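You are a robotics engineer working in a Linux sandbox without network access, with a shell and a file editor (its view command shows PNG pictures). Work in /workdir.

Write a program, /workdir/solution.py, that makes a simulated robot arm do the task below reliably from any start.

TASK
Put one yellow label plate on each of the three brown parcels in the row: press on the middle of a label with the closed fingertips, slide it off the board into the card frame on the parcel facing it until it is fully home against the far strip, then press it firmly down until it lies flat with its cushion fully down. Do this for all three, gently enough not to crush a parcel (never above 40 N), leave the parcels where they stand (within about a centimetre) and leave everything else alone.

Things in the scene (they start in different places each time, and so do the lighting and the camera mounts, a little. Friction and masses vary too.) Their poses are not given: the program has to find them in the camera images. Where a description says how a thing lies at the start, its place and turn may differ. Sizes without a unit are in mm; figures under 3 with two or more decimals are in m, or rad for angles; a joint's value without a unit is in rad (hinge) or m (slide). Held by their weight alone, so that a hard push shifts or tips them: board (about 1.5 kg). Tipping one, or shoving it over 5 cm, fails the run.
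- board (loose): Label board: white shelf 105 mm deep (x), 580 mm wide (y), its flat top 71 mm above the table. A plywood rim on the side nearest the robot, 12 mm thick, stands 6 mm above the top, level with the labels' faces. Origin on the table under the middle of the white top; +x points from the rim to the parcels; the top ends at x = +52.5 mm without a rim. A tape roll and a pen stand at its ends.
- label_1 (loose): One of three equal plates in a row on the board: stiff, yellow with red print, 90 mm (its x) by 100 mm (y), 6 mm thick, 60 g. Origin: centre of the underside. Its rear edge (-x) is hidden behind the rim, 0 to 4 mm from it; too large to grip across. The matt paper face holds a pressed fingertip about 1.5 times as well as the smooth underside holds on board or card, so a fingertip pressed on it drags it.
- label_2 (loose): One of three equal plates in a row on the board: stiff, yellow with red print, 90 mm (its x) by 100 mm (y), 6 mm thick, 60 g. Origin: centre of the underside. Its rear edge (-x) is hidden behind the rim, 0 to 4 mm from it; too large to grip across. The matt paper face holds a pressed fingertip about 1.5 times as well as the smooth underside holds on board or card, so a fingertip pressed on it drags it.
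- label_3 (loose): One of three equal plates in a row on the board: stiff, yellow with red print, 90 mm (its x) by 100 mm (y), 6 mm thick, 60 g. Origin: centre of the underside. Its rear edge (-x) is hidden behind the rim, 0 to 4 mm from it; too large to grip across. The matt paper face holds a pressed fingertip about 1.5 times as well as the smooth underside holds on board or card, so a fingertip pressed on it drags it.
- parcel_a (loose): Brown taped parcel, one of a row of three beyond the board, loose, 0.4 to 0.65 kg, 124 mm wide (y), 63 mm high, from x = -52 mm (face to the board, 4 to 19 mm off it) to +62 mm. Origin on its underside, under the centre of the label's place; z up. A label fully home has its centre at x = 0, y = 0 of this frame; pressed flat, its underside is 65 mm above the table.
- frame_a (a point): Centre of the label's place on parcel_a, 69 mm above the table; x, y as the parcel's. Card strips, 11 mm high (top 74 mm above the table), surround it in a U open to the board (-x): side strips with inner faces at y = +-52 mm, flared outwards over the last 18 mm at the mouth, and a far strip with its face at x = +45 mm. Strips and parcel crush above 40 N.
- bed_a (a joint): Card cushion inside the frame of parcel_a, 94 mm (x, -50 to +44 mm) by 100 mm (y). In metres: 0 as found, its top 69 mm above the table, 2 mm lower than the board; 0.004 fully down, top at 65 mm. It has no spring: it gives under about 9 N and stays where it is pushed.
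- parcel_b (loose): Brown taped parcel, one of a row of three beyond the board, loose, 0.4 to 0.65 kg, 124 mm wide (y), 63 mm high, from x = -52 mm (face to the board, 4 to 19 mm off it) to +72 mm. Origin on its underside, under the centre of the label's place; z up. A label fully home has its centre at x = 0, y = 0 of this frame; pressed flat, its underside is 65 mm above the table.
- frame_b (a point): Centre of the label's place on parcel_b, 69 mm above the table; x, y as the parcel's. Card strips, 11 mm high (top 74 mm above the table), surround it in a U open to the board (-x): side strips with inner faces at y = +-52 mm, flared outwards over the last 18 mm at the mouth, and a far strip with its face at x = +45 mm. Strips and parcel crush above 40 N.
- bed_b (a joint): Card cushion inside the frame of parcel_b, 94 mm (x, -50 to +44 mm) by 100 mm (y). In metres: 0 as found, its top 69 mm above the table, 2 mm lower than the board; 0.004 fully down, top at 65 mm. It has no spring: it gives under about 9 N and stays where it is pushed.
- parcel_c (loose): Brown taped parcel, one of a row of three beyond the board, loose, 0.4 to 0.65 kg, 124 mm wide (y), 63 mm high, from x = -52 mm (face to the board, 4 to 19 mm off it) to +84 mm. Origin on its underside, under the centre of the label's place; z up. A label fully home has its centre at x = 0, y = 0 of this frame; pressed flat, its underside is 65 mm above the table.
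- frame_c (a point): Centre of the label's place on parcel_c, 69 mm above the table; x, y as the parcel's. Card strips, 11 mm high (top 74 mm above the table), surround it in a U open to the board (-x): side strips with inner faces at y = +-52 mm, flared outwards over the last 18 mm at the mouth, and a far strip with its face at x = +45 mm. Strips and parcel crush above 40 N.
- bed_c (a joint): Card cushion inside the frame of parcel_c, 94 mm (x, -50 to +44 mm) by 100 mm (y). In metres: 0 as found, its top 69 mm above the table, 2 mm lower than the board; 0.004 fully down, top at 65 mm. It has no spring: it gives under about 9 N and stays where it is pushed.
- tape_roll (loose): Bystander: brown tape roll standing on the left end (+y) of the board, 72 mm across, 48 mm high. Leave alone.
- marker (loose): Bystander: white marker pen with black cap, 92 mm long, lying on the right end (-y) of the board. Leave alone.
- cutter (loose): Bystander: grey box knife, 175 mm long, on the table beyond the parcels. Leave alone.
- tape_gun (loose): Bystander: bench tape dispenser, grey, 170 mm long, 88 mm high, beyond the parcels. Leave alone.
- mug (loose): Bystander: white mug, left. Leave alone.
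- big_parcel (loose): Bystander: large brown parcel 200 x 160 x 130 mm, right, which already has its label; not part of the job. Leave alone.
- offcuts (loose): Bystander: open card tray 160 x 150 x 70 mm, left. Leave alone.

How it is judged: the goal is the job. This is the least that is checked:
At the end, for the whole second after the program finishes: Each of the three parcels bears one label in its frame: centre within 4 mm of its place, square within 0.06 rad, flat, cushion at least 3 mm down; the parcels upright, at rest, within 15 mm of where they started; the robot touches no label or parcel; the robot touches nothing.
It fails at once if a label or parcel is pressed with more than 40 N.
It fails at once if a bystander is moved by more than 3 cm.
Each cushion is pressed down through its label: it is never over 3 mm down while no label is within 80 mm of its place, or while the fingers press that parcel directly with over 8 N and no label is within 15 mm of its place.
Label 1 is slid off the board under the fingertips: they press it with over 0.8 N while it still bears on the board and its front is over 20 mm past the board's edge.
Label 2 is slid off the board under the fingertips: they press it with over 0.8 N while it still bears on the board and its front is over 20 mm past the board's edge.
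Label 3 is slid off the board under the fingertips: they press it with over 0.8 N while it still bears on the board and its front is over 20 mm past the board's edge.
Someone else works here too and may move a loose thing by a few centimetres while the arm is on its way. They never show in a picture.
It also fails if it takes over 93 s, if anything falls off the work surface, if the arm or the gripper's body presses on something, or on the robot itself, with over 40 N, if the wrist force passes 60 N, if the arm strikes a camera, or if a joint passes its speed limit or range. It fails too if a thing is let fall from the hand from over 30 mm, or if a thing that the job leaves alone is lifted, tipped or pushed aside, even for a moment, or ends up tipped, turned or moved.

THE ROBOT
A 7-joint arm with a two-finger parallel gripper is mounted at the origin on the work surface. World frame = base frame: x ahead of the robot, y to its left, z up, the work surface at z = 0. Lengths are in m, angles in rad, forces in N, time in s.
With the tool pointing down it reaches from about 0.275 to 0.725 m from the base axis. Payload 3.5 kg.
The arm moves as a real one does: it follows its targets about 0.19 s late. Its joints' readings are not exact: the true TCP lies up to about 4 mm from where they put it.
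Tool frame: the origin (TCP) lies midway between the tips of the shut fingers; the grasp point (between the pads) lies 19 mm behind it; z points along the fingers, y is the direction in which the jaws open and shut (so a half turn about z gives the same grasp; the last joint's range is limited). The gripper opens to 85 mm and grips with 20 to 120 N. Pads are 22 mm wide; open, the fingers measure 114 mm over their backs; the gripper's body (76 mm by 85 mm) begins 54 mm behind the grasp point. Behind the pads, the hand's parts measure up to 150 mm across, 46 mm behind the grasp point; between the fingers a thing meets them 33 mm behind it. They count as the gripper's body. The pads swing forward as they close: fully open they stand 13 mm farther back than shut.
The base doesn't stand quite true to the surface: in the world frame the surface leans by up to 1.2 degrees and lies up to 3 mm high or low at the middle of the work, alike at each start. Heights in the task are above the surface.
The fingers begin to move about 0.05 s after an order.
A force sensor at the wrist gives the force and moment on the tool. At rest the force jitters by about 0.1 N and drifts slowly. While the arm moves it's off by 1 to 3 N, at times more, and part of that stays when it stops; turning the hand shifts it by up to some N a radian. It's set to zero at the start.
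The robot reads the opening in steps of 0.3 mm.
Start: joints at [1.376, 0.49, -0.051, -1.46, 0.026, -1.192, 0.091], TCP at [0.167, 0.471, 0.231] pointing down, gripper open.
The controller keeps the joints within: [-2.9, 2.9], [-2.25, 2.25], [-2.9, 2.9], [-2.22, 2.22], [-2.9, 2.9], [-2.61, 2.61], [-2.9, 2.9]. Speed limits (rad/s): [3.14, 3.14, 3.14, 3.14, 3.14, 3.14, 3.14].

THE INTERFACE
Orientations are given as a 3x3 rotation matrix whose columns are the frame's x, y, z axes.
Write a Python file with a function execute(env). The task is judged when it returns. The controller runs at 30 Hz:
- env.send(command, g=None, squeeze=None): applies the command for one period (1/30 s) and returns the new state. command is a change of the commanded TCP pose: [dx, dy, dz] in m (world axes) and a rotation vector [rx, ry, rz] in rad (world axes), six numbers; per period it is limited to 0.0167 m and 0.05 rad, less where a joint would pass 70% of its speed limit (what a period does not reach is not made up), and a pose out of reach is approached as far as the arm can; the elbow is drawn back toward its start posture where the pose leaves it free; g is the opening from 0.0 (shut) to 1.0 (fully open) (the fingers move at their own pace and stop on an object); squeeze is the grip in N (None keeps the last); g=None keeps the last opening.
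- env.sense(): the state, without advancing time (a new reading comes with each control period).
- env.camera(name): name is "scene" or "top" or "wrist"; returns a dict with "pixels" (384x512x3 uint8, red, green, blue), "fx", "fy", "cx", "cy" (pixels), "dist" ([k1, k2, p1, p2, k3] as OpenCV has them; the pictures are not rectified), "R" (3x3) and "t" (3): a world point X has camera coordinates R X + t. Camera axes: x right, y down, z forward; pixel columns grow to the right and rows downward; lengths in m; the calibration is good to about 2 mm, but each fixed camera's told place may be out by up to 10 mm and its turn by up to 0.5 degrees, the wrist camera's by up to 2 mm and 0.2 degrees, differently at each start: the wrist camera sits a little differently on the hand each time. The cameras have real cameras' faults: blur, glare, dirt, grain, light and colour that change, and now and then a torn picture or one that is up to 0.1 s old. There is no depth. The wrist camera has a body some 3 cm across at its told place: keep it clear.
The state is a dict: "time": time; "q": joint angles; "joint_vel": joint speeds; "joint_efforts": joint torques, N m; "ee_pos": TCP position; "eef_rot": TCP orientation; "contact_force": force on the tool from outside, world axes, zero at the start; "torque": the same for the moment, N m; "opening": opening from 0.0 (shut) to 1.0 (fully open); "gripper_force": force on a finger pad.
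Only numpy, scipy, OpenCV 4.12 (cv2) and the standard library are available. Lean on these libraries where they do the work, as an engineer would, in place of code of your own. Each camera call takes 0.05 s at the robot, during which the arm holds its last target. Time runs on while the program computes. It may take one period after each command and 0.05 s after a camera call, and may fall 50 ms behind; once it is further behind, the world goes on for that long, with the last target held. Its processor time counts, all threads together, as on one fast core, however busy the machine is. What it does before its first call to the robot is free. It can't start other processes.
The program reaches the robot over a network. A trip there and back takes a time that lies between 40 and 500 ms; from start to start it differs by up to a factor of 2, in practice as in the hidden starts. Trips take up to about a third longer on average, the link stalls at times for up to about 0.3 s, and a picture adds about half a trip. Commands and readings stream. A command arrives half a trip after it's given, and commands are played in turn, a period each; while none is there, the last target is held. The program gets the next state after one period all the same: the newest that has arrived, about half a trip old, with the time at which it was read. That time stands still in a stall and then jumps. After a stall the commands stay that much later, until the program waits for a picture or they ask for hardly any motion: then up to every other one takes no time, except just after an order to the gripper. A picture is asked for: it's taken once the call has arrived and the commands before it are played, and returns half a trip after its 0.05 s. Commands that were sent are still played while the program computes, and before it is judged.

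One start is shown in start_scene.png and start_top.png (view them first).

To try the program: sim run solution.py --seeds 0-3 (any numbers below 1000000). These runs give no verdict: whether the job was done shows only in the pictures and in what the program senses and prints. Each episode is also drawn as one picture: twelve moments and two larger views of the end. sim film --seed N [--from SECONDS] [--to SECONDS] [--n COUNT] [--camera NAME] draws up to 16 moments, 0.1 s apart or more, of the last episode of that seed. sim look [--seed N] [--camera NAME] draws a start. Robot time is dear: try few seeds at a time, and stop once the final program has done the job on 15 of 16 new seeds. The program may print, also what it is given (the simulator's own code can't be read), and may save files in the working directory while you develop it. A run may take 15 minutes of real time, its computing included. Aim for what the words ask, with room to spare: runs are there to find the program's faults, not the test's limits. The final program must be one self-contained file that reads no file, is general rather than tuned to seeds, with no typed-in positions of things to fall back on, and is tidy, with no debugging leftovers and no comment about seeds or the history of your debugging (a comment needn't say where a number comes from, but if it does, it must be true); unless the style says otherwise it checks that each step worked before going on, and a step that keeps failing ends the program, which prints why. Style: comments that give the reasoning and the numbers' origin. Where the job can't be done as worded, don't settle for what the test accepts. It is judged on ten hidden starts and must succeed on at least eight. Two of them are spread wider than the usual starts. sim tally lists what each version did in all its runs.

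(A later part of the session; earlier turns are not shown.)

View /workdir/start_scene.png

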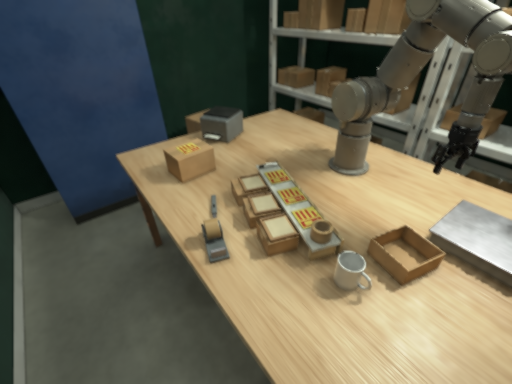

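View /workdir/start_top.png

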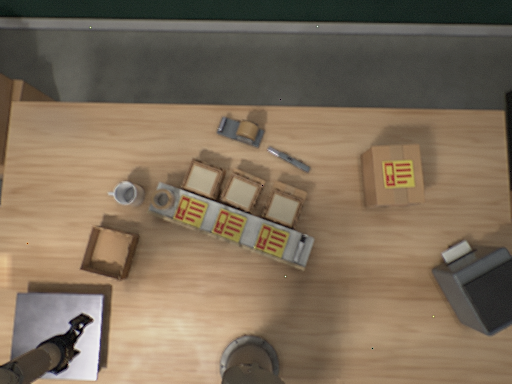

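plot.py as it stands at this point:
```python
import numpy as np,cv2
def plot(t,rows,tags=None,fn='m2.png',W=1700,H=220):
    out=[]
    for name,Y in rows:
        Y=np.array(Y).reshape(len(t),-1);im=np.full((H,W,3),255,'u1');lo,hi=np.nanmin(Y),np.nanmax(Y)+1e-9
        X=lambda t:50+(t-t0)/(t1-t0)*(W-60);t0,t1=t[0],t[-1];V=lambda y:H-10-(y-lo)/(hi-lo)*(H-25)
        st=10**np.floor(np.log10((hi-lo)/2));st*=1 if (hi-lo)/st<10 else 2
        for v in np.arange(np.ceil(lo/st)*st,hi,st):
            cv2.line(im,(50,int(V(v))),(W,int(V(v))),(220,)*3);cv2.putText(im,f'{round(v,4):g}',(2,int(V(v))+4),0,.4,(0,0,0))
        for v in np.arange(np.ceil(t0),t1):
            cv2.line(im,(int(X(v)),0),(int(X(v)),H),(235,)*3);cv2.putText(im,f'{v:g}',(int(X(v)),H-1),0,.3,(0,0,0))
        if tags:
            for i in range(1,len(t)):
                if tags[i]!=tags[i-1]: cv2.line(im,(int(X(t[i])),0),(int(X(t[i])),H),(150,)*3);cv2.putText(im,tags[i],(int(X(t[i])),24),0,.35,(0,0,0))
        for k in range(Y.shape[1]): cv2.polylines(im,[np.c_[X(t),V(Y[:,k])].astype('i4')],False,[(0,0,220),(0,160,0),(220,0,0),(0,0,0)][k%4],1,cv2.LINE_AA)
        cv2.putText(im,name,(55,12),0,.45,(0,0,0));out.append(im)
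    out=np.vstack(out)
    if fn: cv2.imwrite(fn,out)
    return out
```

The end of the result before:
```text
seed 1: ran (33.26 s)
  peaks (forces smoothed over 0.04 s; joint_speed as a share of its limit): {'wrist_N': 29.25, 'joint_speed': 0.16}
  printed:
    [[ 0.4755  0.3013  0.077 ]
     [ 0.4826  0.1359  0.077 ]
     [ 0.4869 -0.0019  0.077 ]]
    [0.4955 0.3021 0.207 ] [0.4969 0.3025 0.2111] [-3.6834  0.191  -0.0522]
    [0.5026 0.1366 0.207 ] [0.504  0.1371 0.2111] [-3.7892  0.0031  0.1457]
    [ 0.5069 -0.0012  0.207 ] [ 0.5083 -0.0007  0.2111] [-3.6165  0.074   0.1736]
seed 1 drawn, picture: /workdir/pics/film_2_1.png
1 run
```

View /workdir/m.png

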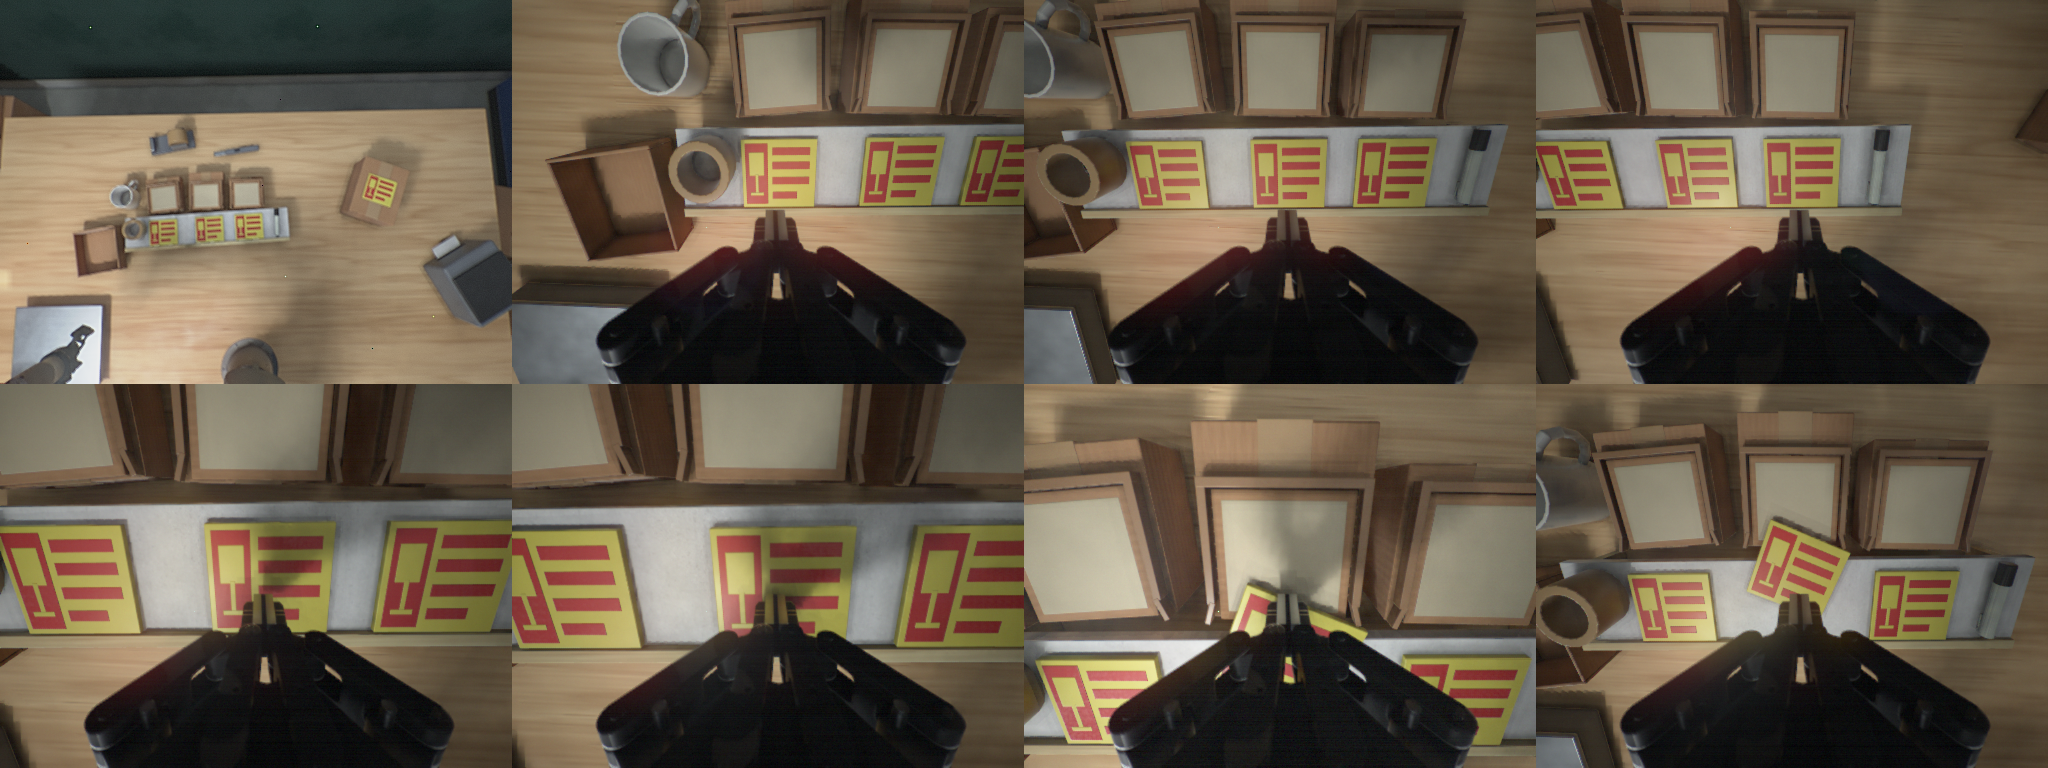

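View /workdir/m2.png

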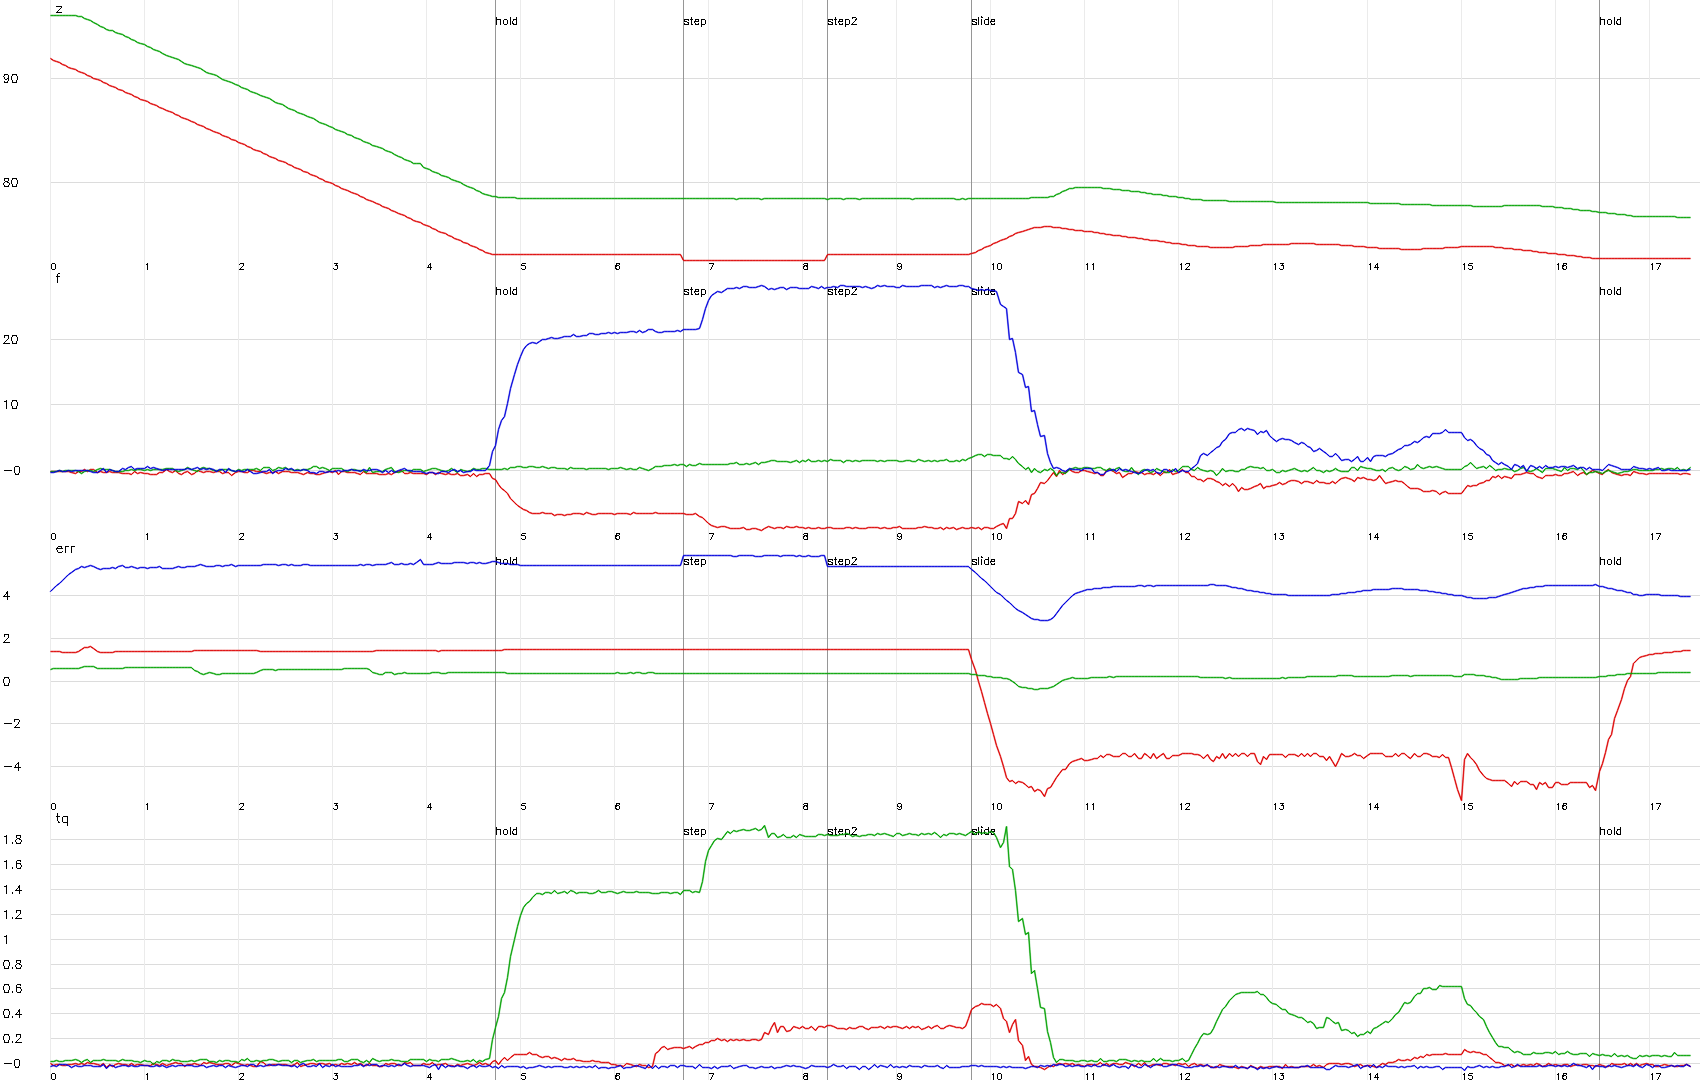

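```bash
cd /workdir; cat > r1.py <<'E'
import pickle,cv2,numpy as np
log,pics,a,f0=pickle.load(open('d/p1.pkl','rb'))
def rect(c,o,a,hx,hy,res):
    X,Y=np.meshgrid(np.arange(hx,-hx-1e-9,-res),np.arange(hy,-hy-1e-9,-res),indexing='ij')
    P=np.stack([o[0]+X*np.cos(a)-Y*np.sin(a),o[1]+X*np.sin(a)+Y*np.cos(a),0*X+o[2]],-1)@c['R'].T+c['t']
    im=cv2.remap(c['pixels'][:,:,::-1],(P[...,0]/P[...,2]*c['fx']+c['cx']).astype('f4'),(P[...,1]/P[...,2]*c['fy']+c['cy']).astype('f4'),cv2.INTER_CUBIC)
    return cv2.convertScaleAbs(im,alpha=1.4)
if __name__=='__main__':
  A=[rect(pics[i][1],[.4826,.1359,.0784],a,.07,.07,.0002) for i in(2,4)]
  B=[rect(pics[i][1],[.6026,.140,.0694],a,.07,.07,.0002) for i in(2,6)]
  cv2.imwrite('m.png',np.vstack([np.hstack(B),np.hstack(A)]))
E
python3 r1.py
```

View /workdir/m.png

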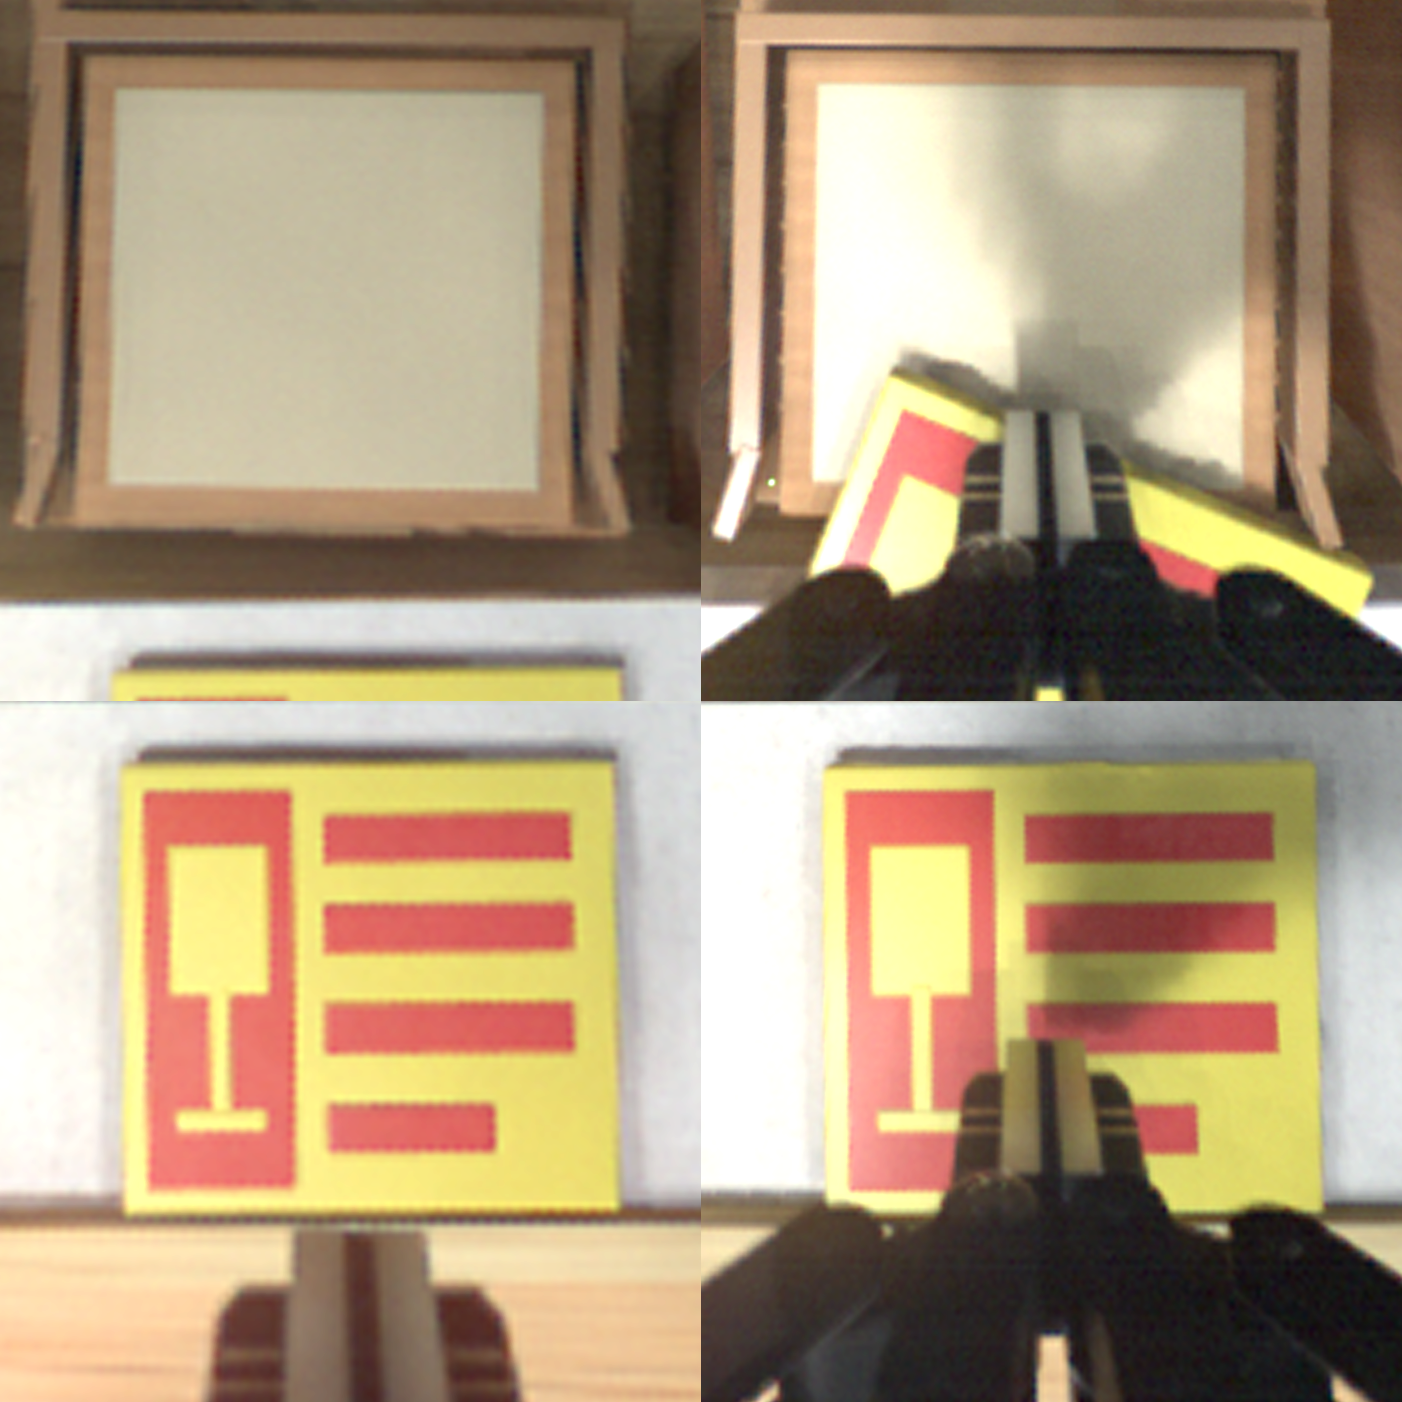

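```bash
cd /workdir; cat > solution.py <<'E'
"""Slide three label plates off a board into the frames on three parcels and press them down.

A fixed camera finds the row of labels roughly.  For each label the wrist camera then
measures label and frame in one picture, so that calibration errors mostly cancel.  The shut
fingertips touch the label, line it up with the frame's mouth, slide it over the board's edge
and push it home, all under a light regulated force, and at last press the cushion down.

A pose is (x, y, z, yaw) in the world frame, z being that of the thing's upper face.
Units are m, rad, N and s unless a name says otherwise.
"""
import itertools

import cv2
import numpy as np
from scipy import ndimage
from scipy.spatial.transform import Rotation

DT = 1 / 30
MM = 1e-3

# Sizes from the task's description.
LABEL_TOP = 77 * MM         # board 71 + plate 6
LABEL_HALF = 45 * MM        # half its length in the direction of the slide
STEP_DOWN = 2 * MM          # from the board to the cushion as found
CUSHION_BELOW = 8 * MM      # from the face of a label on the board to that cushion
CUSHION_TRAVEL = 4 * MM
MOUTH = -52 * MM            # where the side strips begin, along the frame's x
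PAD_HALF = 11 * MM          # half the fingertips' width, which lies along the slide

# Appearance, measured in rectified wrist pictures: boxes (x0, x1, y0, y1) in mm with their
# redness (r - g) / (r + g), painted in this order.
YELLOW, RED, CARD, PALE = 0.03, 0.40, 0.17, 0.02
LABEL_PRINT = [((-45, 45, -50, 50), YELLOW), ((-40, 40, 15, 45), RED),
               ((-0.7, 29.3, 20, 40), YELLOW), ((-25, 0, 28, 32), YELLOW),
               ((-28.2, -24.2, 21, 39), YELLOW), ((25.8, 35.8, -41, 9), RED),
               ((7.8, 17.8, -41, 9), RED), ((-12.2, -2.2, -41, 9), RED),
               ((-32.6, -22.6, -25, 9), RED)]
CUSHION_PRINT = [((-50, 50, -57, 57), CARD), ((-43, 37, -43, 43), PALE)]

# The tips hold 1.5 times as well as the underside, so they drag a 0.6 N label from 1.2 N on;
# the cushion gives at 9 N.  The slide aims between the two.
SLIDE_FORCE = 5.0
PRESS_FORCE = 21.0          # over twice what the cushion takes, about half of what crushes
SLIDE_SPEED = 20 * MM
LOOK_HEIGHT = 140 * MM      # from here the wrist camera sees both a label and its frame
LOOK_AHEAD = 22 * MM
NOMINAL_TRAVEL = 122 * MM   # label to edge 58, mean gap 12, parcel's face to the place 52


class StepFailed(Exception):
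    """A step's check did not pass; the message says why."""


# ------------------------------------------------------------------ geometry

def turn(yaw):
    c, s = np.cos(yaw), np.sin(yaw)
    return np.array([[c, -s], [s, c]])


def shifted(pose, x=0.0, y=0.0, z=0.0, yaw=0.0):
    """The pose moved along its own axes."""
    return pose + np.r_[turn(pose[3]) @ (x, y), z, yaw]


def relative(pose, base):
    """The pose in the axes of base."""
    d = pose - base
    return np.r_[turn(-base[3]) @ d[:2], d[2:]]


def pointing_down(yaw):
    """Tool orientation with its x, the side that bears the camera, along yaw."""
    return Rotation.from_euler("xz", [np.pi, yaw])


def describe(offset):
    return f"x {offset[0] / MM:+.1f} mm, y {offset[1] / MM:+.1f} mm, turn {offset[3]:+.3f} rad"


# -------------------------------------------------------------------- vision

class Pattern:
    """A flat print, drawn as Picture.plan would show it: x to the right, y downward."""
    FINE = 5  # master pixels per mm

    def __init__(self, name, boxes, half):
        self.name, self.half = name, np.array(half)
        self.middle = 80 * self.FINE - 0.5
        self.master = np.full((160 * self.FINE,) * 2, boxes[0][1], np.float32)
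        for box, redness in boxes:
            x0, x1, y0, y1 = (round((v + 80) * self.FINE) for v in box)
            self.master[y0:y1, x0:x1] = redness
        self.smoothed = {}

    def draw(self, pitch, yaw=0.0):
        zoom = pitch / MM * self.FINE
        if pitch not in self.smoothed:
            self.smoothed[pitch] = cv2.blur(self.master, (int(zoom) | 1,) * 2)
        n = np.round(self.half / pitch).astype(int)
        linear = zoom * turn(-yaw)
        return cv2.warpAffine(self.smoothed[pitch], np.c_[linear, self.middle - linear @ n],
                              (2 * n + 1).tolist(), flags=cv2.INTER_LINEAR | cv2.WARP_INVERSE_MAP,
                              borderMode=cv2.BORDER_REPLICATE)


# The patterns stop short of the things' outlines, so the background does not enter the fit.
LABEL = Pattern("label", LABEL_PRINT, (43.5 * MM, 48.5 * MM))
CUSHION = Pattern("frame", CUSHION_PRINT, (48 * MM, 48 * MM))


class Picture:
    """One camera picture, reduced to redness: a ratio that shadows and exposure hardly change."""

    def __init__(self, shot, hand=None):
        self.K = np.array([[shot["fx"], 0, shot["cx"]], [0, shot["fy"], shot["cy"]], [0, 0, 1]])
        self.dist, self.R, self.t = (np.asarray(shot[k], float) for k in ("dist", "R", "t"))
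        self.eye = -self.R.T @ self.t
        r, g, _ = cv2.split(cv2.GaussianBlur(shot["pixels"].astype(np.float32), (0, 0), 0.7))
        self.redness = (r - g) / (r + g + 10)  # the 10 calms the grain in dark places
        self.clear = np.ones(r.shape, np.uint8)
        if hand is not None:
            # The shut gripper's outline with a margin, in mm in the plane of the fingertips.
            side = [(15, 13), (9, 22), (-12, 27), (-12, 60), (-130, 260)]
            outline = np.array([shifted(hand, x * MM, y * MM)[:3]
                                for x, y in side + [(x, -y) for x, y in side[::-1]]])
            uv, _ = cv2.projectPoints(outline, cv2.Rodrigues(self.R)[0], self.t, self.K, self.dist)
            cv2.fillPoly(self.clear, [uv.round().astype(np.int32)], 0)

    def plan(self, pose, half, pitch):
        """The level plane through pose, in that pose's axes, and the mask of what is in sight."""
        n = np.round(np.asarray(half) / pitch).astype(int)
        axes = np.vstack([turn(pose[3]) * pitch, [0, 0]])
        to_camera = np.c_[self.R @ axes, self.R @ (pose[:3] - axes @ n) + self.t]
        u, v = cv2.initUndistortRectifyMap(self.K, self.dist, np.linalg.inv(to_camera), np.eye(3),
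                                           (2 * n + 1).tolist(), cv2.CV_32FC1)
        seen = cv2.remap(self.clear, u, v, cv2.INTER_NEAREST)
        view = cv2.remap(self.redness, u, v, cv2.INTER_LINEAR, borderMode=cv2.BORDER_REPLICATE)
        return view, seen

    def search(self, pattern, around, reach, swing, pitch):
        """Rough matches within reach and swing of a pose, as (score, pose), best first."""
        view, seen = self.plan(around, pattern.half + reach, pitch)
        view[seen == 0] = CARD
        yaws = np.linspace(-swing, swing, 2 * int(np.ceil(swing / 0.09)) + 1)
        scores = np.array([cv2.matchTemplate(view, pattern.draw(pitch, yaw), cv2.TM_CCOEFF_NORMED)
                           for yaw in yaws])
        best = scores.max(axis=0)
        peaks = (best == ndimage.maximum_filter(best, int(2 * LABEL_HALF / pitch))) & (best > 0.35)
        found = [(best[v, u], shifted(around, (u - best.shape[1] // 2) * pitch,
                                      (v - best.shape[0] // 2) * pitch,
                                      yaw=yaws[scores[:, v, u].argmax()]))
                 for v, u in np.argwhere(peaks)]
        return sorted(found, key=lambda match: -match[0])

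    def refine(self, pattern, pose, with_height=False):
        """The pose that aligns the pattern best; its apparent size can give the height too."""
        pitch = 0.8 * MM
        model = pattern.draw(pitch)
        view, seen = self.plan(pose, pattern.half + 8 * MM, pitch)
        model_middle, view_middle = (np.array(a.shape[::-1]) // 2 for a in (model, view))
        try:
            score, warp = cv2.findTransformECC(
                model, view, np.c_[np.eye(2), view_middle - model_middle].astype(np.float32),
                cv2.MOTION_AFFINE if with_height else cv2.MOTION_EUCLIDEAN,
                (cv2.TERM_CRITERIA_COUNT | cv2.TERM_CRITERIA_EPS, 25, 1e-5), seen, 5)
        except cv2.error:  # its way of saying that the fit diverged
            score = 0.0
        if not score > 0.7:
            raise StepFailed(f"the {pattern.name} matches the picture poorly ({score:.2f})")
        x, y = (warp @ np.r_[model_middle, 1] - view_middle) * pitch
        pose = shifted(pose, x, y, yaw=np.arctan2(-warp[0, 1], warp[1, 1]))
        # The scale is taken across the label, where the fingers never hide its full width.
        pose[:3] = self.eye + (pose[:3] - self.eye) / np.hypot(*warp[:, 1])
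        return pose

    def find(self, pattern, around, reach, with_height=False):
        matches = self.search(pattern, around, reach, 0.27, 2 * MM)
        if not matches:
            raise StepFailed(f"no {pattern.name} is in sight where one should be")
        pose = self.refine(pattern, matches[0][1])
        return self.refine(pattern, pose, True) if with_height else pose


def find_row(arm):
    """Rough poses of the three labels, left to right.

    They are told from the label on the big parcel by lying side by side in a straight row.
    """
    workspace = np.array([0.5, 0.0, LABEL_TOP, 0.0])  # the middle of the arm's reach
    for camera in ("top", "top", "scene", "top", "scene"):
        matches = arm.picture(camera).search(LABEL, workspace, (0.3, 0.55), 0.9, 3.5 * MM)
        rows = []
        for three in itertools.combinations(matches[:8], 3):
            poses = sorted((pose for _, pose in three), key=lambda pose: -pose[1])
            across = poses[0] - poses[2]
            middle = np.r_[poses[1][:3], np.arctan2(-across[0], across[1])]
            offsets = np.abs([relative(pose, middle) for pose in poses])
            if (offsets[:, 0].max() < 0.035 and offsets[:, 3].max() < 0.25
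                    and all(0.095 < y < 0.22 for y in offsets[::2, 1])):
                rows.append((np.mean([score for score, _ in three]),
                             [np.r_[pose[:3], middle[3]] for pose in poses]))
        score, row = max(rows, key=lambda entry: entry[0], default=(0, None))
        if score > 0.55:
            return row
    raise StepFailed("neither fixed camera shows a row of three labels")


# -------------------------------------------------------------------- motion

class Arm:
    """Keeps the commanded pose, which the robot does not report, and the link's delay."""

    def __init__(self, env):
        self.env = env
        self.state = env.sense()
        self.goal = self.pose
        self.trips = []

    @property
    def pose(self):
        x_axis = np.asarray(self.state["eef_rot"])[:, 0]
        return np.r_[self.state["ee_pos"], np.arctan2(x_axis[1], x_axis[0])]

    @property
    def time(self):
        return self.state["time"]

    @property
    def delay(self):
        """From a command to the reading of its effect: the arm's 0.19 s and one trip."""
        return 0.19 + np.clip(np.median(self.trips), 0.04, 0.7)

    def picture(self, camera="wrist"):
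        asked = self.env.sense()["time"]
        shot = self.env.camera(camera)
        self.state = self.env.sense()
        self.trips.append((self.time - asked - 0.05) / 1.5)  # a call takes 0.05 s + 1.5 trips
        return Picture(shot, self.pose if camera == "wrist" else None)

    def step(self, goal):
        d = goal - self.goal
        self.state = self.env.send(np.r_[d[:3], 0, 0, d[3]], g=0.0)
        self.goal = np.array(goal)

    def move(self, goal):
        """A straight minimum-jerk move, peaking well below the limits on a period's step."""
        start, d = self.goal, goal - self.goal
        length = np.linalg.norm(d[:3])
        seconds = max(0.2, 2.5 * np.sqrt(length), length / 0.22, abs(d[3]) / 0.65)
        for t in np.linspace(0, 1, int(seconds / DT) + 2)[1:]:
            self.step(start + d * t ** 3 * (10 - 15 * t + 6 * t * t))

    def settle(self):
        """Hold until fresh readings show the hand at rest."""
        since, seen = self.time, []
        while self.time < since + 2.0:
            self.step(self.goal)
            seen.append((self.time, self.pose[:3]))
            earlier = [place for time, place in seen if time < self.time - 0.09]
            if (earlier and self.time > since + self.delay
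                    and np.linalg.norm(self.pose[:3] - earlier[-1]) < 0.2 * MM):
                return

    def synchronise(self):
        """At rest in free air, take the reading as the commanded pose and set the hand upright."""
        self.goal = self.pose
        tilt = pointing_down(self.goal[3]) * Rotation.from_matrix(self.state["eef_rot"]).inv()
        for _ in range(3):
            self.state = self.env.send(np.r_[0, 0, 0, tilt.as_rotvec() / 3])

    def measure(self, read):
        """Apply read to a wrist picture; a torn or spoilt one is replaced, twice at most."""
        for tries_left in (2, 1, 0):
            try:
                return read(self.picture())
            except StepFailed:
                if not tries_left:
                    raise


class Fingertip:
    """Holds a downward force with a position-controlled arm over a slow link.

    The force that is read now belongs to the height commanded one delay ago.  That height,
    corrected by the force error over the stiffness, is the one to command (a Smith predictor).
    It does not wind up while readings are late, nor in a stall, when their time stands still.
    """
    SMOOTHING = 0.2  # s; calms the sensor's noise and leaves room for an error in the stiffness

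    def __init__(self, arm):
        self.arm = arm
        readings = []
        for _ in range(4):
            arm.step(arm.goal)
            readings.append(arm.state["contact_force"])
        self.zero = np.mean(readings, axis=0)
        self.times, self.trims = [arm.time], [0.0]
        self.track = []  # where the tips were read while they bore on a label lying on the board

    @property
    def force(self):
        return self.arm.state["contact_force"][2] - self.zero[2]

    @property
    def stiffness(self):
        """Measured as about 14 N/mm at 0.5 m from the base; the joints give more at long reach."""
        return 14 / MM * (0.5 / np.hypot(*self.arm.goal[:2])) ** 2

    def step(self, force, motion=0.0):
        """One period of the planned motion plus the correction toward force."""
        arm = self.arm
        felt = np.interp(arm.time - arm.delay, self.times, self.trims)
        wanted = felt + (self.force - force) / self.stiffness
        change = (wanted - self.trims[-1]) * DT / self.SMOOTHING
        self.times.append(max(arm.time, self.times[-1] + 1e-4))
        self.trims.append(self.trims[-1] + change)
        arm.step(shifted(arm.goal + motion, z=change))

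    def touch(self, lowest):
        """Go down until the tips meet something, then ease to the sliding force."""
        # In free air the regulator sinks at force / stiffness / (delay + smoothing).
        pull = min(PRESS_FORCE, 2.5 * MM * self.stiffness * (self.arm.delay + self.SMOOTHING))
        felt = 0
        while felt < 2:
            if self.arm.goal[2] < lowest:
                raise StepFailed("the fingertips met no label")
            felt = felt + 1 if self.force > 1.8 else 0
            self.step(SLIDE_FORCE if felt else pull)
        self.hold(SLIDE_FORCE, 0.3)

    def hold(self, force, seconds):
        until = self.arm.time + seconds
        while self.arm.time < until:
            self.step(force)

    def lean(self):
        """Rise of the board per metre in x and y, from the heights at which the tips rode."""
        if len(self.track) < 2:
            return np.zeros(2)
        p = np.array(self.track) - np.mean(self.track, axis=0)
        # The ridge keeps the slope near zero until the track is about a centimetre long.
        slope = np.linalg.solve(p[:, :2].T @ p[:, :2] + 6e-4 * np.eye(2), p[:, :2].T @ p[:, 2])
        return np.clip(slope, -0.03, 0.03)


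# ------------------------------------------------------------------- the job

class Placing:
    """The steps that bring one label into its frame."""

    def __init__(self, arm, label, height_error):
        self.arm, self.label = arm, label
        self.height_error = height_error  # touched minus seen height; None before any touch
        self.frame = shifted(label, NOMINAL_TRAVEL, z=-CUSHION_BELOW)
        self.edge = None                  # of the board, along the frame's x
        self.tip = None

    @property
    def offset(self):
        """The label's pose in its frame: x, y and yaw are zero when it is home."""
        return relative(self.label, self.frame)

    def run(self):
        self.survey()
        self.land()
        self.line_up()
        self.cross_edge()
        self.push_home()
        self.press()

    def survey(self):
        """Find label and frame from above, allowing for their having been moved a few cm."""
        def read(picture):
            label = picture.find(LABEL, self.label, 65 * MM, with_height=True)
            around = shifted(label, NOMINAL_TRAVEL, z=-CUSHION_BELOW)
            return label, picture.find(CUSHION, around, 60 * MM)

        self.arm.move(shifted(self.label, LOOK_AHEAD, z=LOOK_HEIGHT))
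        self.arm.settle()
        self.label, self.frame = self.arm.measure(read)
        self.arm.synchronise()
        self.edge = self.offset[0] + 58 * MM

    def land(self):
        def read(picture):
            label = picture.find(LABEL, self.label, 15 * MM, with_height=True)
            around = np.r_[self.frame[:2], label[2] - CUSHION_BELOW, self.frame[3]]
            return label, picture.find(CUSHION, around, 15 * MM)

        arm = self.arm
        arm.move(shifted(self.label, z=12 * MM))
        arm.settle()
        self.label, self.frame = arm.measure(read)
        self.tip = Fingertip(arm)
        clearance = 5 * MM if self.height_error is None else self.height_error + 2 * MM
        arm.move(shifted(self.label, z=clearance))
        arm.settle()
        self.tip.touch(self.label[2] - 8 * MM)
        self.height_error = arm.pose[2] - self.label[2]
        self.start = arm.pose

    def sag(self, x):
        """How far the tips sink as the label, its centre at x in the frame, tips over the edge."""
        past = np.clip(x - PAD_HALF - self.edge, 0, LABEL_HALF - PAD_HALF)
        return STEP_DOWN * past / (past + PAD_HALF + LABEL_HALF)

    def drag(self, target, speed=SLIDE_SPEED):
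        tip, d = self.tip, target - self.label
        seconds = max(np.hypot(*d[:2]) / speed, abs(d[3]) / 0.15, 0.2)
        shares = np.convolve(np.ones(int(seconds / DT)), np.hanning(10)[1:-1])
        for share in shares / shares.sum():
            before = self.sag(self.offset[0])
            motion = np.r_[d[:2], 0, d[3]] * share
            self.label = self.label + motion
            if self.offset[0] < self.edge and tip.force > 2.0:
                tip.track.append(self.arm.pose[:3])
            motion[2] = tip.lean() @ motion[:2] - (self.sag(self.offset[0]) - before)
            tip.step(SLIDE_FORCE, motion)

    def line_up(self):
        def read(picture):
            return picture.find(LABEL, self.label, 20 * MM), picture.find(CUSHION, self.frame, 15 * MM)

        for _ in range(3):
            self.drag(shifted(self.frame, MOUTH - LABEL_HALF - 4 * MM))
            self.tip.hold(SLIDE_FORCE, self.arm.delay)
            self.label, self.frame = self.arm.measure(read)
            _, y, _, yaw = self.offset
            if abs(y + LABEL_HALF * yaw) < 2 * MM and abs(yaw) < 0.06:
                return
        raise StepFailed(f"the label will not line up with the frame ({describe(self.offset)})")

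    def cross_edge(self):
        self.drag(shifted(self.frame, self.edge + LABEL_HALF + 4 * MM))
        self.tip.touch(self.arm.goal[2] - 5 * MM)
        self.label[2] -= STEP_DOWN
        self.label = self.arm.measure(lambda picture: picture.find(LABEL, self.label, 25 * MM))

    def push_home(self):
        for _ in range(3):
            self.drag(shifted(self.frame, 2.5 * MM), 14 * MM)
            self.tip.hold(SLIDE_FORCE, self.arm.delay)
            self.label = self.arm.measure(lambda picture: picture.find(LABEL, self.label, 20 * MM))
            if self.offset[0] > -1.2 * MM:
                return
        raise StepFailed(f"the label stops short of home ({describe(self.offset)})")

    def press(self):
        arm, tip = self.arm, self.tip
        since, firm = arm.time, []
        while not firm or arm.time - firm[0][0] < 0.4:
            if arm.time > since + 8:
                raise StepFailed("the press never came to a firm stop")
            tip.step(PRESS_FORCE)
            if tip.force < 0.75 * PRESS_FORCE or (firm and firm[0][1] - arm.pose[2] > 0.15 * MM):
                firm = []
            else:
                firm.append((arm.time, arm.pose[2]))
        self.depth = self.start[2] + tip.lean() @ (arm.pose - self.start)[:2] - arm.pose[2] - STEP_DOWN
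        arm.move(shifted(arm.goal, z=20 * MM))
        arm.settle()
        self.label[2] -= CUSHION_TRAVEL
        self.label = arm.measure(lambda picture: picture.find(LABEL, self.label, 15 * MM, True))


def execute(env):
    cv2.setNumThreads(1)
    arm = Arm(env)
    height_error = None
    try:
        for label in find_row(arm):
            job = Placing(arm, label, height_error)
            job.run()
            height_error = job.height_error
            print(f"placed {describe(job.offset)} depth {job.depth/MM:.1f}")
    except StepFailed as failure:
        print(f"Stopped: {failure}")
    arm.move(shifted(arm.goal, z=0.08))
    arm.settle()
E
cat > wrap.txt <<'E'

import pickle as _pk, sys as _sys, zlib as _z
_exec=execute
_tag=['']
def _w(n):
    f=getattr(Placing,n)
    def g(self,*a,**k):
        _tag[0]=n
        try: return f(self,*a,**k)
        finally:
            o=self.offset
            _L['notes'].append(f"{self.arm.time:5.1f} {n:10s} {describe(o)} dz {o[2]*1e3:.1f} L {np.round(self.label*1e3,1)} F {np.round(self.frame*1e3,1)} tip {np.round(relative(self.arm.pose,self.label)*1e3,1)} lean {self.tip and np.round(self.tip.lean()*1e3,1)} edge {(self.edge or 0)*1e3:.1f} dly {self.arm.delay:.2f} sc {_sc}");_sc.clear()
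    setattr(Placing,n,g)
for _n in ('survey','land','line_up','cross_edge','push_home','press'): _w(_n)
_L=dict(log=[],pics=[],notes=[]);_sc=[]
_ecc=cv2.findTransformECC
def _e(*a):
    r=_ecc(*a);_sc.append(round(r[0],2));return r
cv2.findTransformECC=_e
class _E:
    def __init__(s,e): s.e=e;s.c=np.zeros(6)
    def sense(s): return s.e.sense()
    def camera(s,n):
        c=s.e.camera(n);_L['pics'].append((_tag[0],c,s.e.sense()));return c
    def send(s,c,**k):
        st=s.e.send(c,**k);s.c=s.c+c;_L['log'].append((_tag[0],s.c,st));return st
def execute(env):
    np.set_printoptions(suppress=True)
    e=_E(env)
    try: _exec(e)
    finally:
        _tag[0]='end';e.camera('wrist');e.camera('top')
        k='%08x'%_z.crc32(np.array(_L['pics'][0][1]['t']).tobytes());print('key',k)
        _pk.dump(_L,open(f'd/run_{k}.pkl','wb'))
E
cat > go.sh <<'E'
cat solution.py wrap.txt > dev.py; sim run dev.py --seeds $1 | tee last.txt | grep -v "key\|printed:"
python3 - <<'P'
import re,os
s=None
for l in open('last.txt'):
    m=re.match(r'seed (\d+):',l)
    if m:s=m[1]
    m=re.search(r'key (\w+)',l)
    if m: os.replace(f'd/run_{m[1]}.pkl',f'd/s{s}.pkl')
P
E
cat > show.py <<'E'
import pickle,cv2,numpy as np,sys
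from plot import plot
out=[]
for s in sys.argv[1:]:
    D=pickle.load(open(f'd/s{s}.pkl','rb'));print('seed',s);print('\n'.join(D['notes']))
    I=[cv2.putText(p[1]['pixels'][:,:,::-1].copy(),f"{p[0]} {p[2]['time']:.1f}",(5,290),0,.6,(0,255,0))[:300] for p in D['pics']]
    while len(I)%4:I.append(I[0]*0)
    cv2.imwrite('m.png',np.vstack([np.hstack(I[k:k+4]) for k in range(0,len(I),4)]))
    L=D['log'];t=np.array([l[2]['time'] for l in L]);c=np.array([l[1][:3] for l in L])*1e3;p=np.array([l[2]['ee_pos'] for l in L])*1e3;f=np.array([l[2]['contact_force'] for l in L])
    i=[l[0] for l in L].index('land');c+=p[i]-c[i];f-=f[i];lo=c[:,2].min()
    out.append(plot(t,[('z'+s,np.clip(np.c_[c[:,2],p[:,2]],0,lo+14)),('f',f)],[l[0] for l in L],None,W=2000,H=max(200,420//len(sys.argv[1:]))))
cv2.imwrite('m2.png',np.vstack(out))
E
cat > t1.py <<'E'
import pickle,time
from solution import *
np.set_printoptions(precision=4,suppress=True)
log,pics,a,f0=pickle.load(open('d/p1.pkl','rb'))
class A:
    def picture(s,n): return Picture(s.c)
for i in range(41):
    A.c=dict(pics[0][1],pixels=cv2.imread(f'd/top_{i}.png')[:,:,::-1]);t=time.time()
    m=A().picture(0).search(LABEL,np.array([.5,0,.077,0]),(.3,.55),.9,3.5*MM);t=time.time()-t
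    print(i,np.round([x[0] for x in m[:6]],2),find_row(A())[1],round(t,3))
for k in (2,4,5):
    s=pics[k][2];P=Picture(pics[k][1],np.r_[s['ee_pos'],a]);t=time.time()
    l=P.find(LABEL,np.array([.4826,.1359,.077,a]),.06,True);print(l,P.find(CUSHION,shifted(l,.122,z=-.008),.03),time.time()-t)
E
python3 t1.py
```

```text
0 [0.89 0.88 0.85 0.78 0.41 0.39] [ 0.5     0.077   0.077  -0.3614] 0.042
1 [0.86 0.86 0.85 0.85 0.4  0.38] [0.486  0.147  0.077  0.0465] 0.02
2 [0.85 0.84 0.84 0.82 0.39 0.38] [ 0.4195 -0.014   0.077  -0.0357] 0.022
3 [0.85 0.85 0.85 0.82 0.44 0.42] [ 0.4615  0.07    0.077  -0.0822] 0.021
4 [0.87 0.85 0.83 0.82 0.41 0.39] [ 0.4195 -0.063   0.077   0.0345] 0.021
5 [0.88 0.87 0.86 0.85 0.44 0.42] [ 0.486  -0.0315  0.077  -0.0561] 0.021
6 [0.87 0.85 0.84 0.82 0.39 0.38] [0.465  0.014  0.077  0.0803] 0.022
7 [0.88 0.87 0.87 0.44 0.42 0.41] [0.5455 0.084  0.077  0.356 ] 0.023
8 [0.89 0.88 0.87 0.87 0.49 0.41] [ 0.4265 -0.014   0.077   0.0238] 0.027
9 [0.85 0.85 0.85 0.83 0.45 0.4 ] [ 0.4685  0.0315  0.077  -0.0119] 0.023
10 [0.85 0.84 0.83 0.81 0.45 0.4 ] [ 0.5525  0.077   0.077  -0.0574] 0.022
11 [0.87 0.83 0.83 0.76 0.44 0.44] [ 0.479  -0.0385  0.077   0.1507] 0.023
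12 [0.85 0.84 0.8  0.8  0.43 0.41] [ 0.4755  0.1155  0.077  -0.1171] 0.023
13 [0.87 0.85 0.85 0.82 0.37 0.37] [ 0.535   0.021   0.077  -0.3373] 0.021
14 [0.9  0.89 0.88 0.82 0.43 0.43] [ 0.5455  0.077   0.077  -0.1632] 0.021
15 [0.85 0.82 0.82 0.79 0.42 0.39] [ 0.4545  0.1505  0.077  -0.0337] 0.022
16 [0.89 0.87 0.86 0.82 0.4  0.38] [ 0.465   0.063   0.077  -0.3574] 0.021
17 [0.88 0.83 0.83 0.82 0.44 0.39] [ 0.4895  0.021   0.077  -0.0112] 0.021
18 [0.83 0.81 0.8  0.78 0.39 0.38] [0.507  0.     0.077  0.0705] 0.021
19 [0.88 0.87 0.87 0.82 0.45 0.43] [ 0.4405 -0.0105  0.077  -0.2537] 0.021
20 [0.85 0.84 0.83 0.82 0.44 0.4 ] [ 0.535   0.0665  0.077  -0.1419] 0.021
21 [0.85 0.84 0.83 0.82 0.42 0.41] [0.4685 0.084  0.077  0.0493] 0.029
22 [0.87 0.84 0.81 0.74 0.44 0.42] [ 0.507  -0.0805  0.077  -0.0361] 0.022
23 [0.89 0.85 0.85 0.84 0.43 0.39] [ 0.528  -0.0315  0.077  -0.    ] 0.021
24 [0.85 0.85 0.84 0.8  0.39 0.38] [0.514  0.0455 0.077  0.1591] 0.022
25 [0.87 0.85 0.84 0.38 0.37 0.37] [ 0.472  -0.1295  0.077  -0.    ] 0.021
26 [0.87 0.85 0.82 0.82 0.44 0.42] [ 0.444   0.0665  0.077  -0.0841] 0.021
27 [0.88 0.87 0.83 0.81 0.41 0.4 ] [ 0.493   0.042   0.077  -0.0588] 0.022
28 [0.86 0.85 0.84 0.82 0.42 0.42] [0.5245 0.042  0.077  0.2304] 0.021
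29 [0.88 0.87 0.87 0.44 0.42 0.4 ] [ 0.4895 -0.0315  0.077  -0.4487] 0.023
30 [0.85 0.85 0.84 0.79 0.4  0.39] [0.535  0.1015 0.077  0.1453] 0.022
31 [0.86 0.85 0.84 0.84 0.45 0.4 ] [ 0.4405 -0.0665  0.077   0.0822] 0.022
32 [0.86 0.85 0.84 0.81 0.42 0.41] [0.5385 0.0455 0.077  0.3106] 0.021
33 [0.86 0.86 0.85 0.77 0.45 0.41] [ 0.507   0.014   0.077  -0.2224] 0.021
34 [0.9  0.87 0.87 0.86 0.42 0.39] [ 0.458   0.014   0.077  -0.1998] 0.021
35 [0.88 0.88 0.87 0.42 0.39 0.38] [ 0.5315 -0.014   0.077   0.3574] 0.021
36 [0.87 0.85 0.83 0.82 0.39 0.38] [ 0.549  -0.0035  0.077   0.3361] 0.022
37 [0.88 0.88 0.86 0.81 0.44 0.41] [ 0.472   0.0175  0.077  -0.4002] 0.022
38 [0.85 0.85 0.82 0.8  0.43 0.39] [ 0.458  -0.0105  0.077   0.0337] 0.023
39 [0.86 0.82 0.79 0.73 0.4  0.4 ] [0.5175 0.056  0.077  0.1631] 0.024
40 [0.85 0.84 0.84 0.82 0.39 0.37] [0.4545 0.0245 0.077  0.1384] 0.022
[0.4944 0.1325 0.0772 0.0381] [0.6178 0.1453 0.0692 0.027 ] 0.023782730102539062
Traceback (most recent call last):
  File "/workdir/t1.py", line 13, in <module>
    l=P.find(LABEL,np.array([.4826,.1359,.077,a]),.06,True);print(l,P.find(CUSHION,shifted(l,.122,z=-.008),.03),time.time()-t)
                                                                    ~~~~~~^^^^^^^^^^^^^^^^^^^^^^^^^^^^^^^^^^^^^
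  File "/workdir/solution.py", line 181, in find
    pose = self.refine(pattern, matches[0][1])
  File "/workdir/solution.py", line 170, in refine
    raise StepFailed(f"the {pattern.name} matches the picture poorly ({score:.2f})")
solution.StepFailed: the frame matches the picture poorly (0.00)
```

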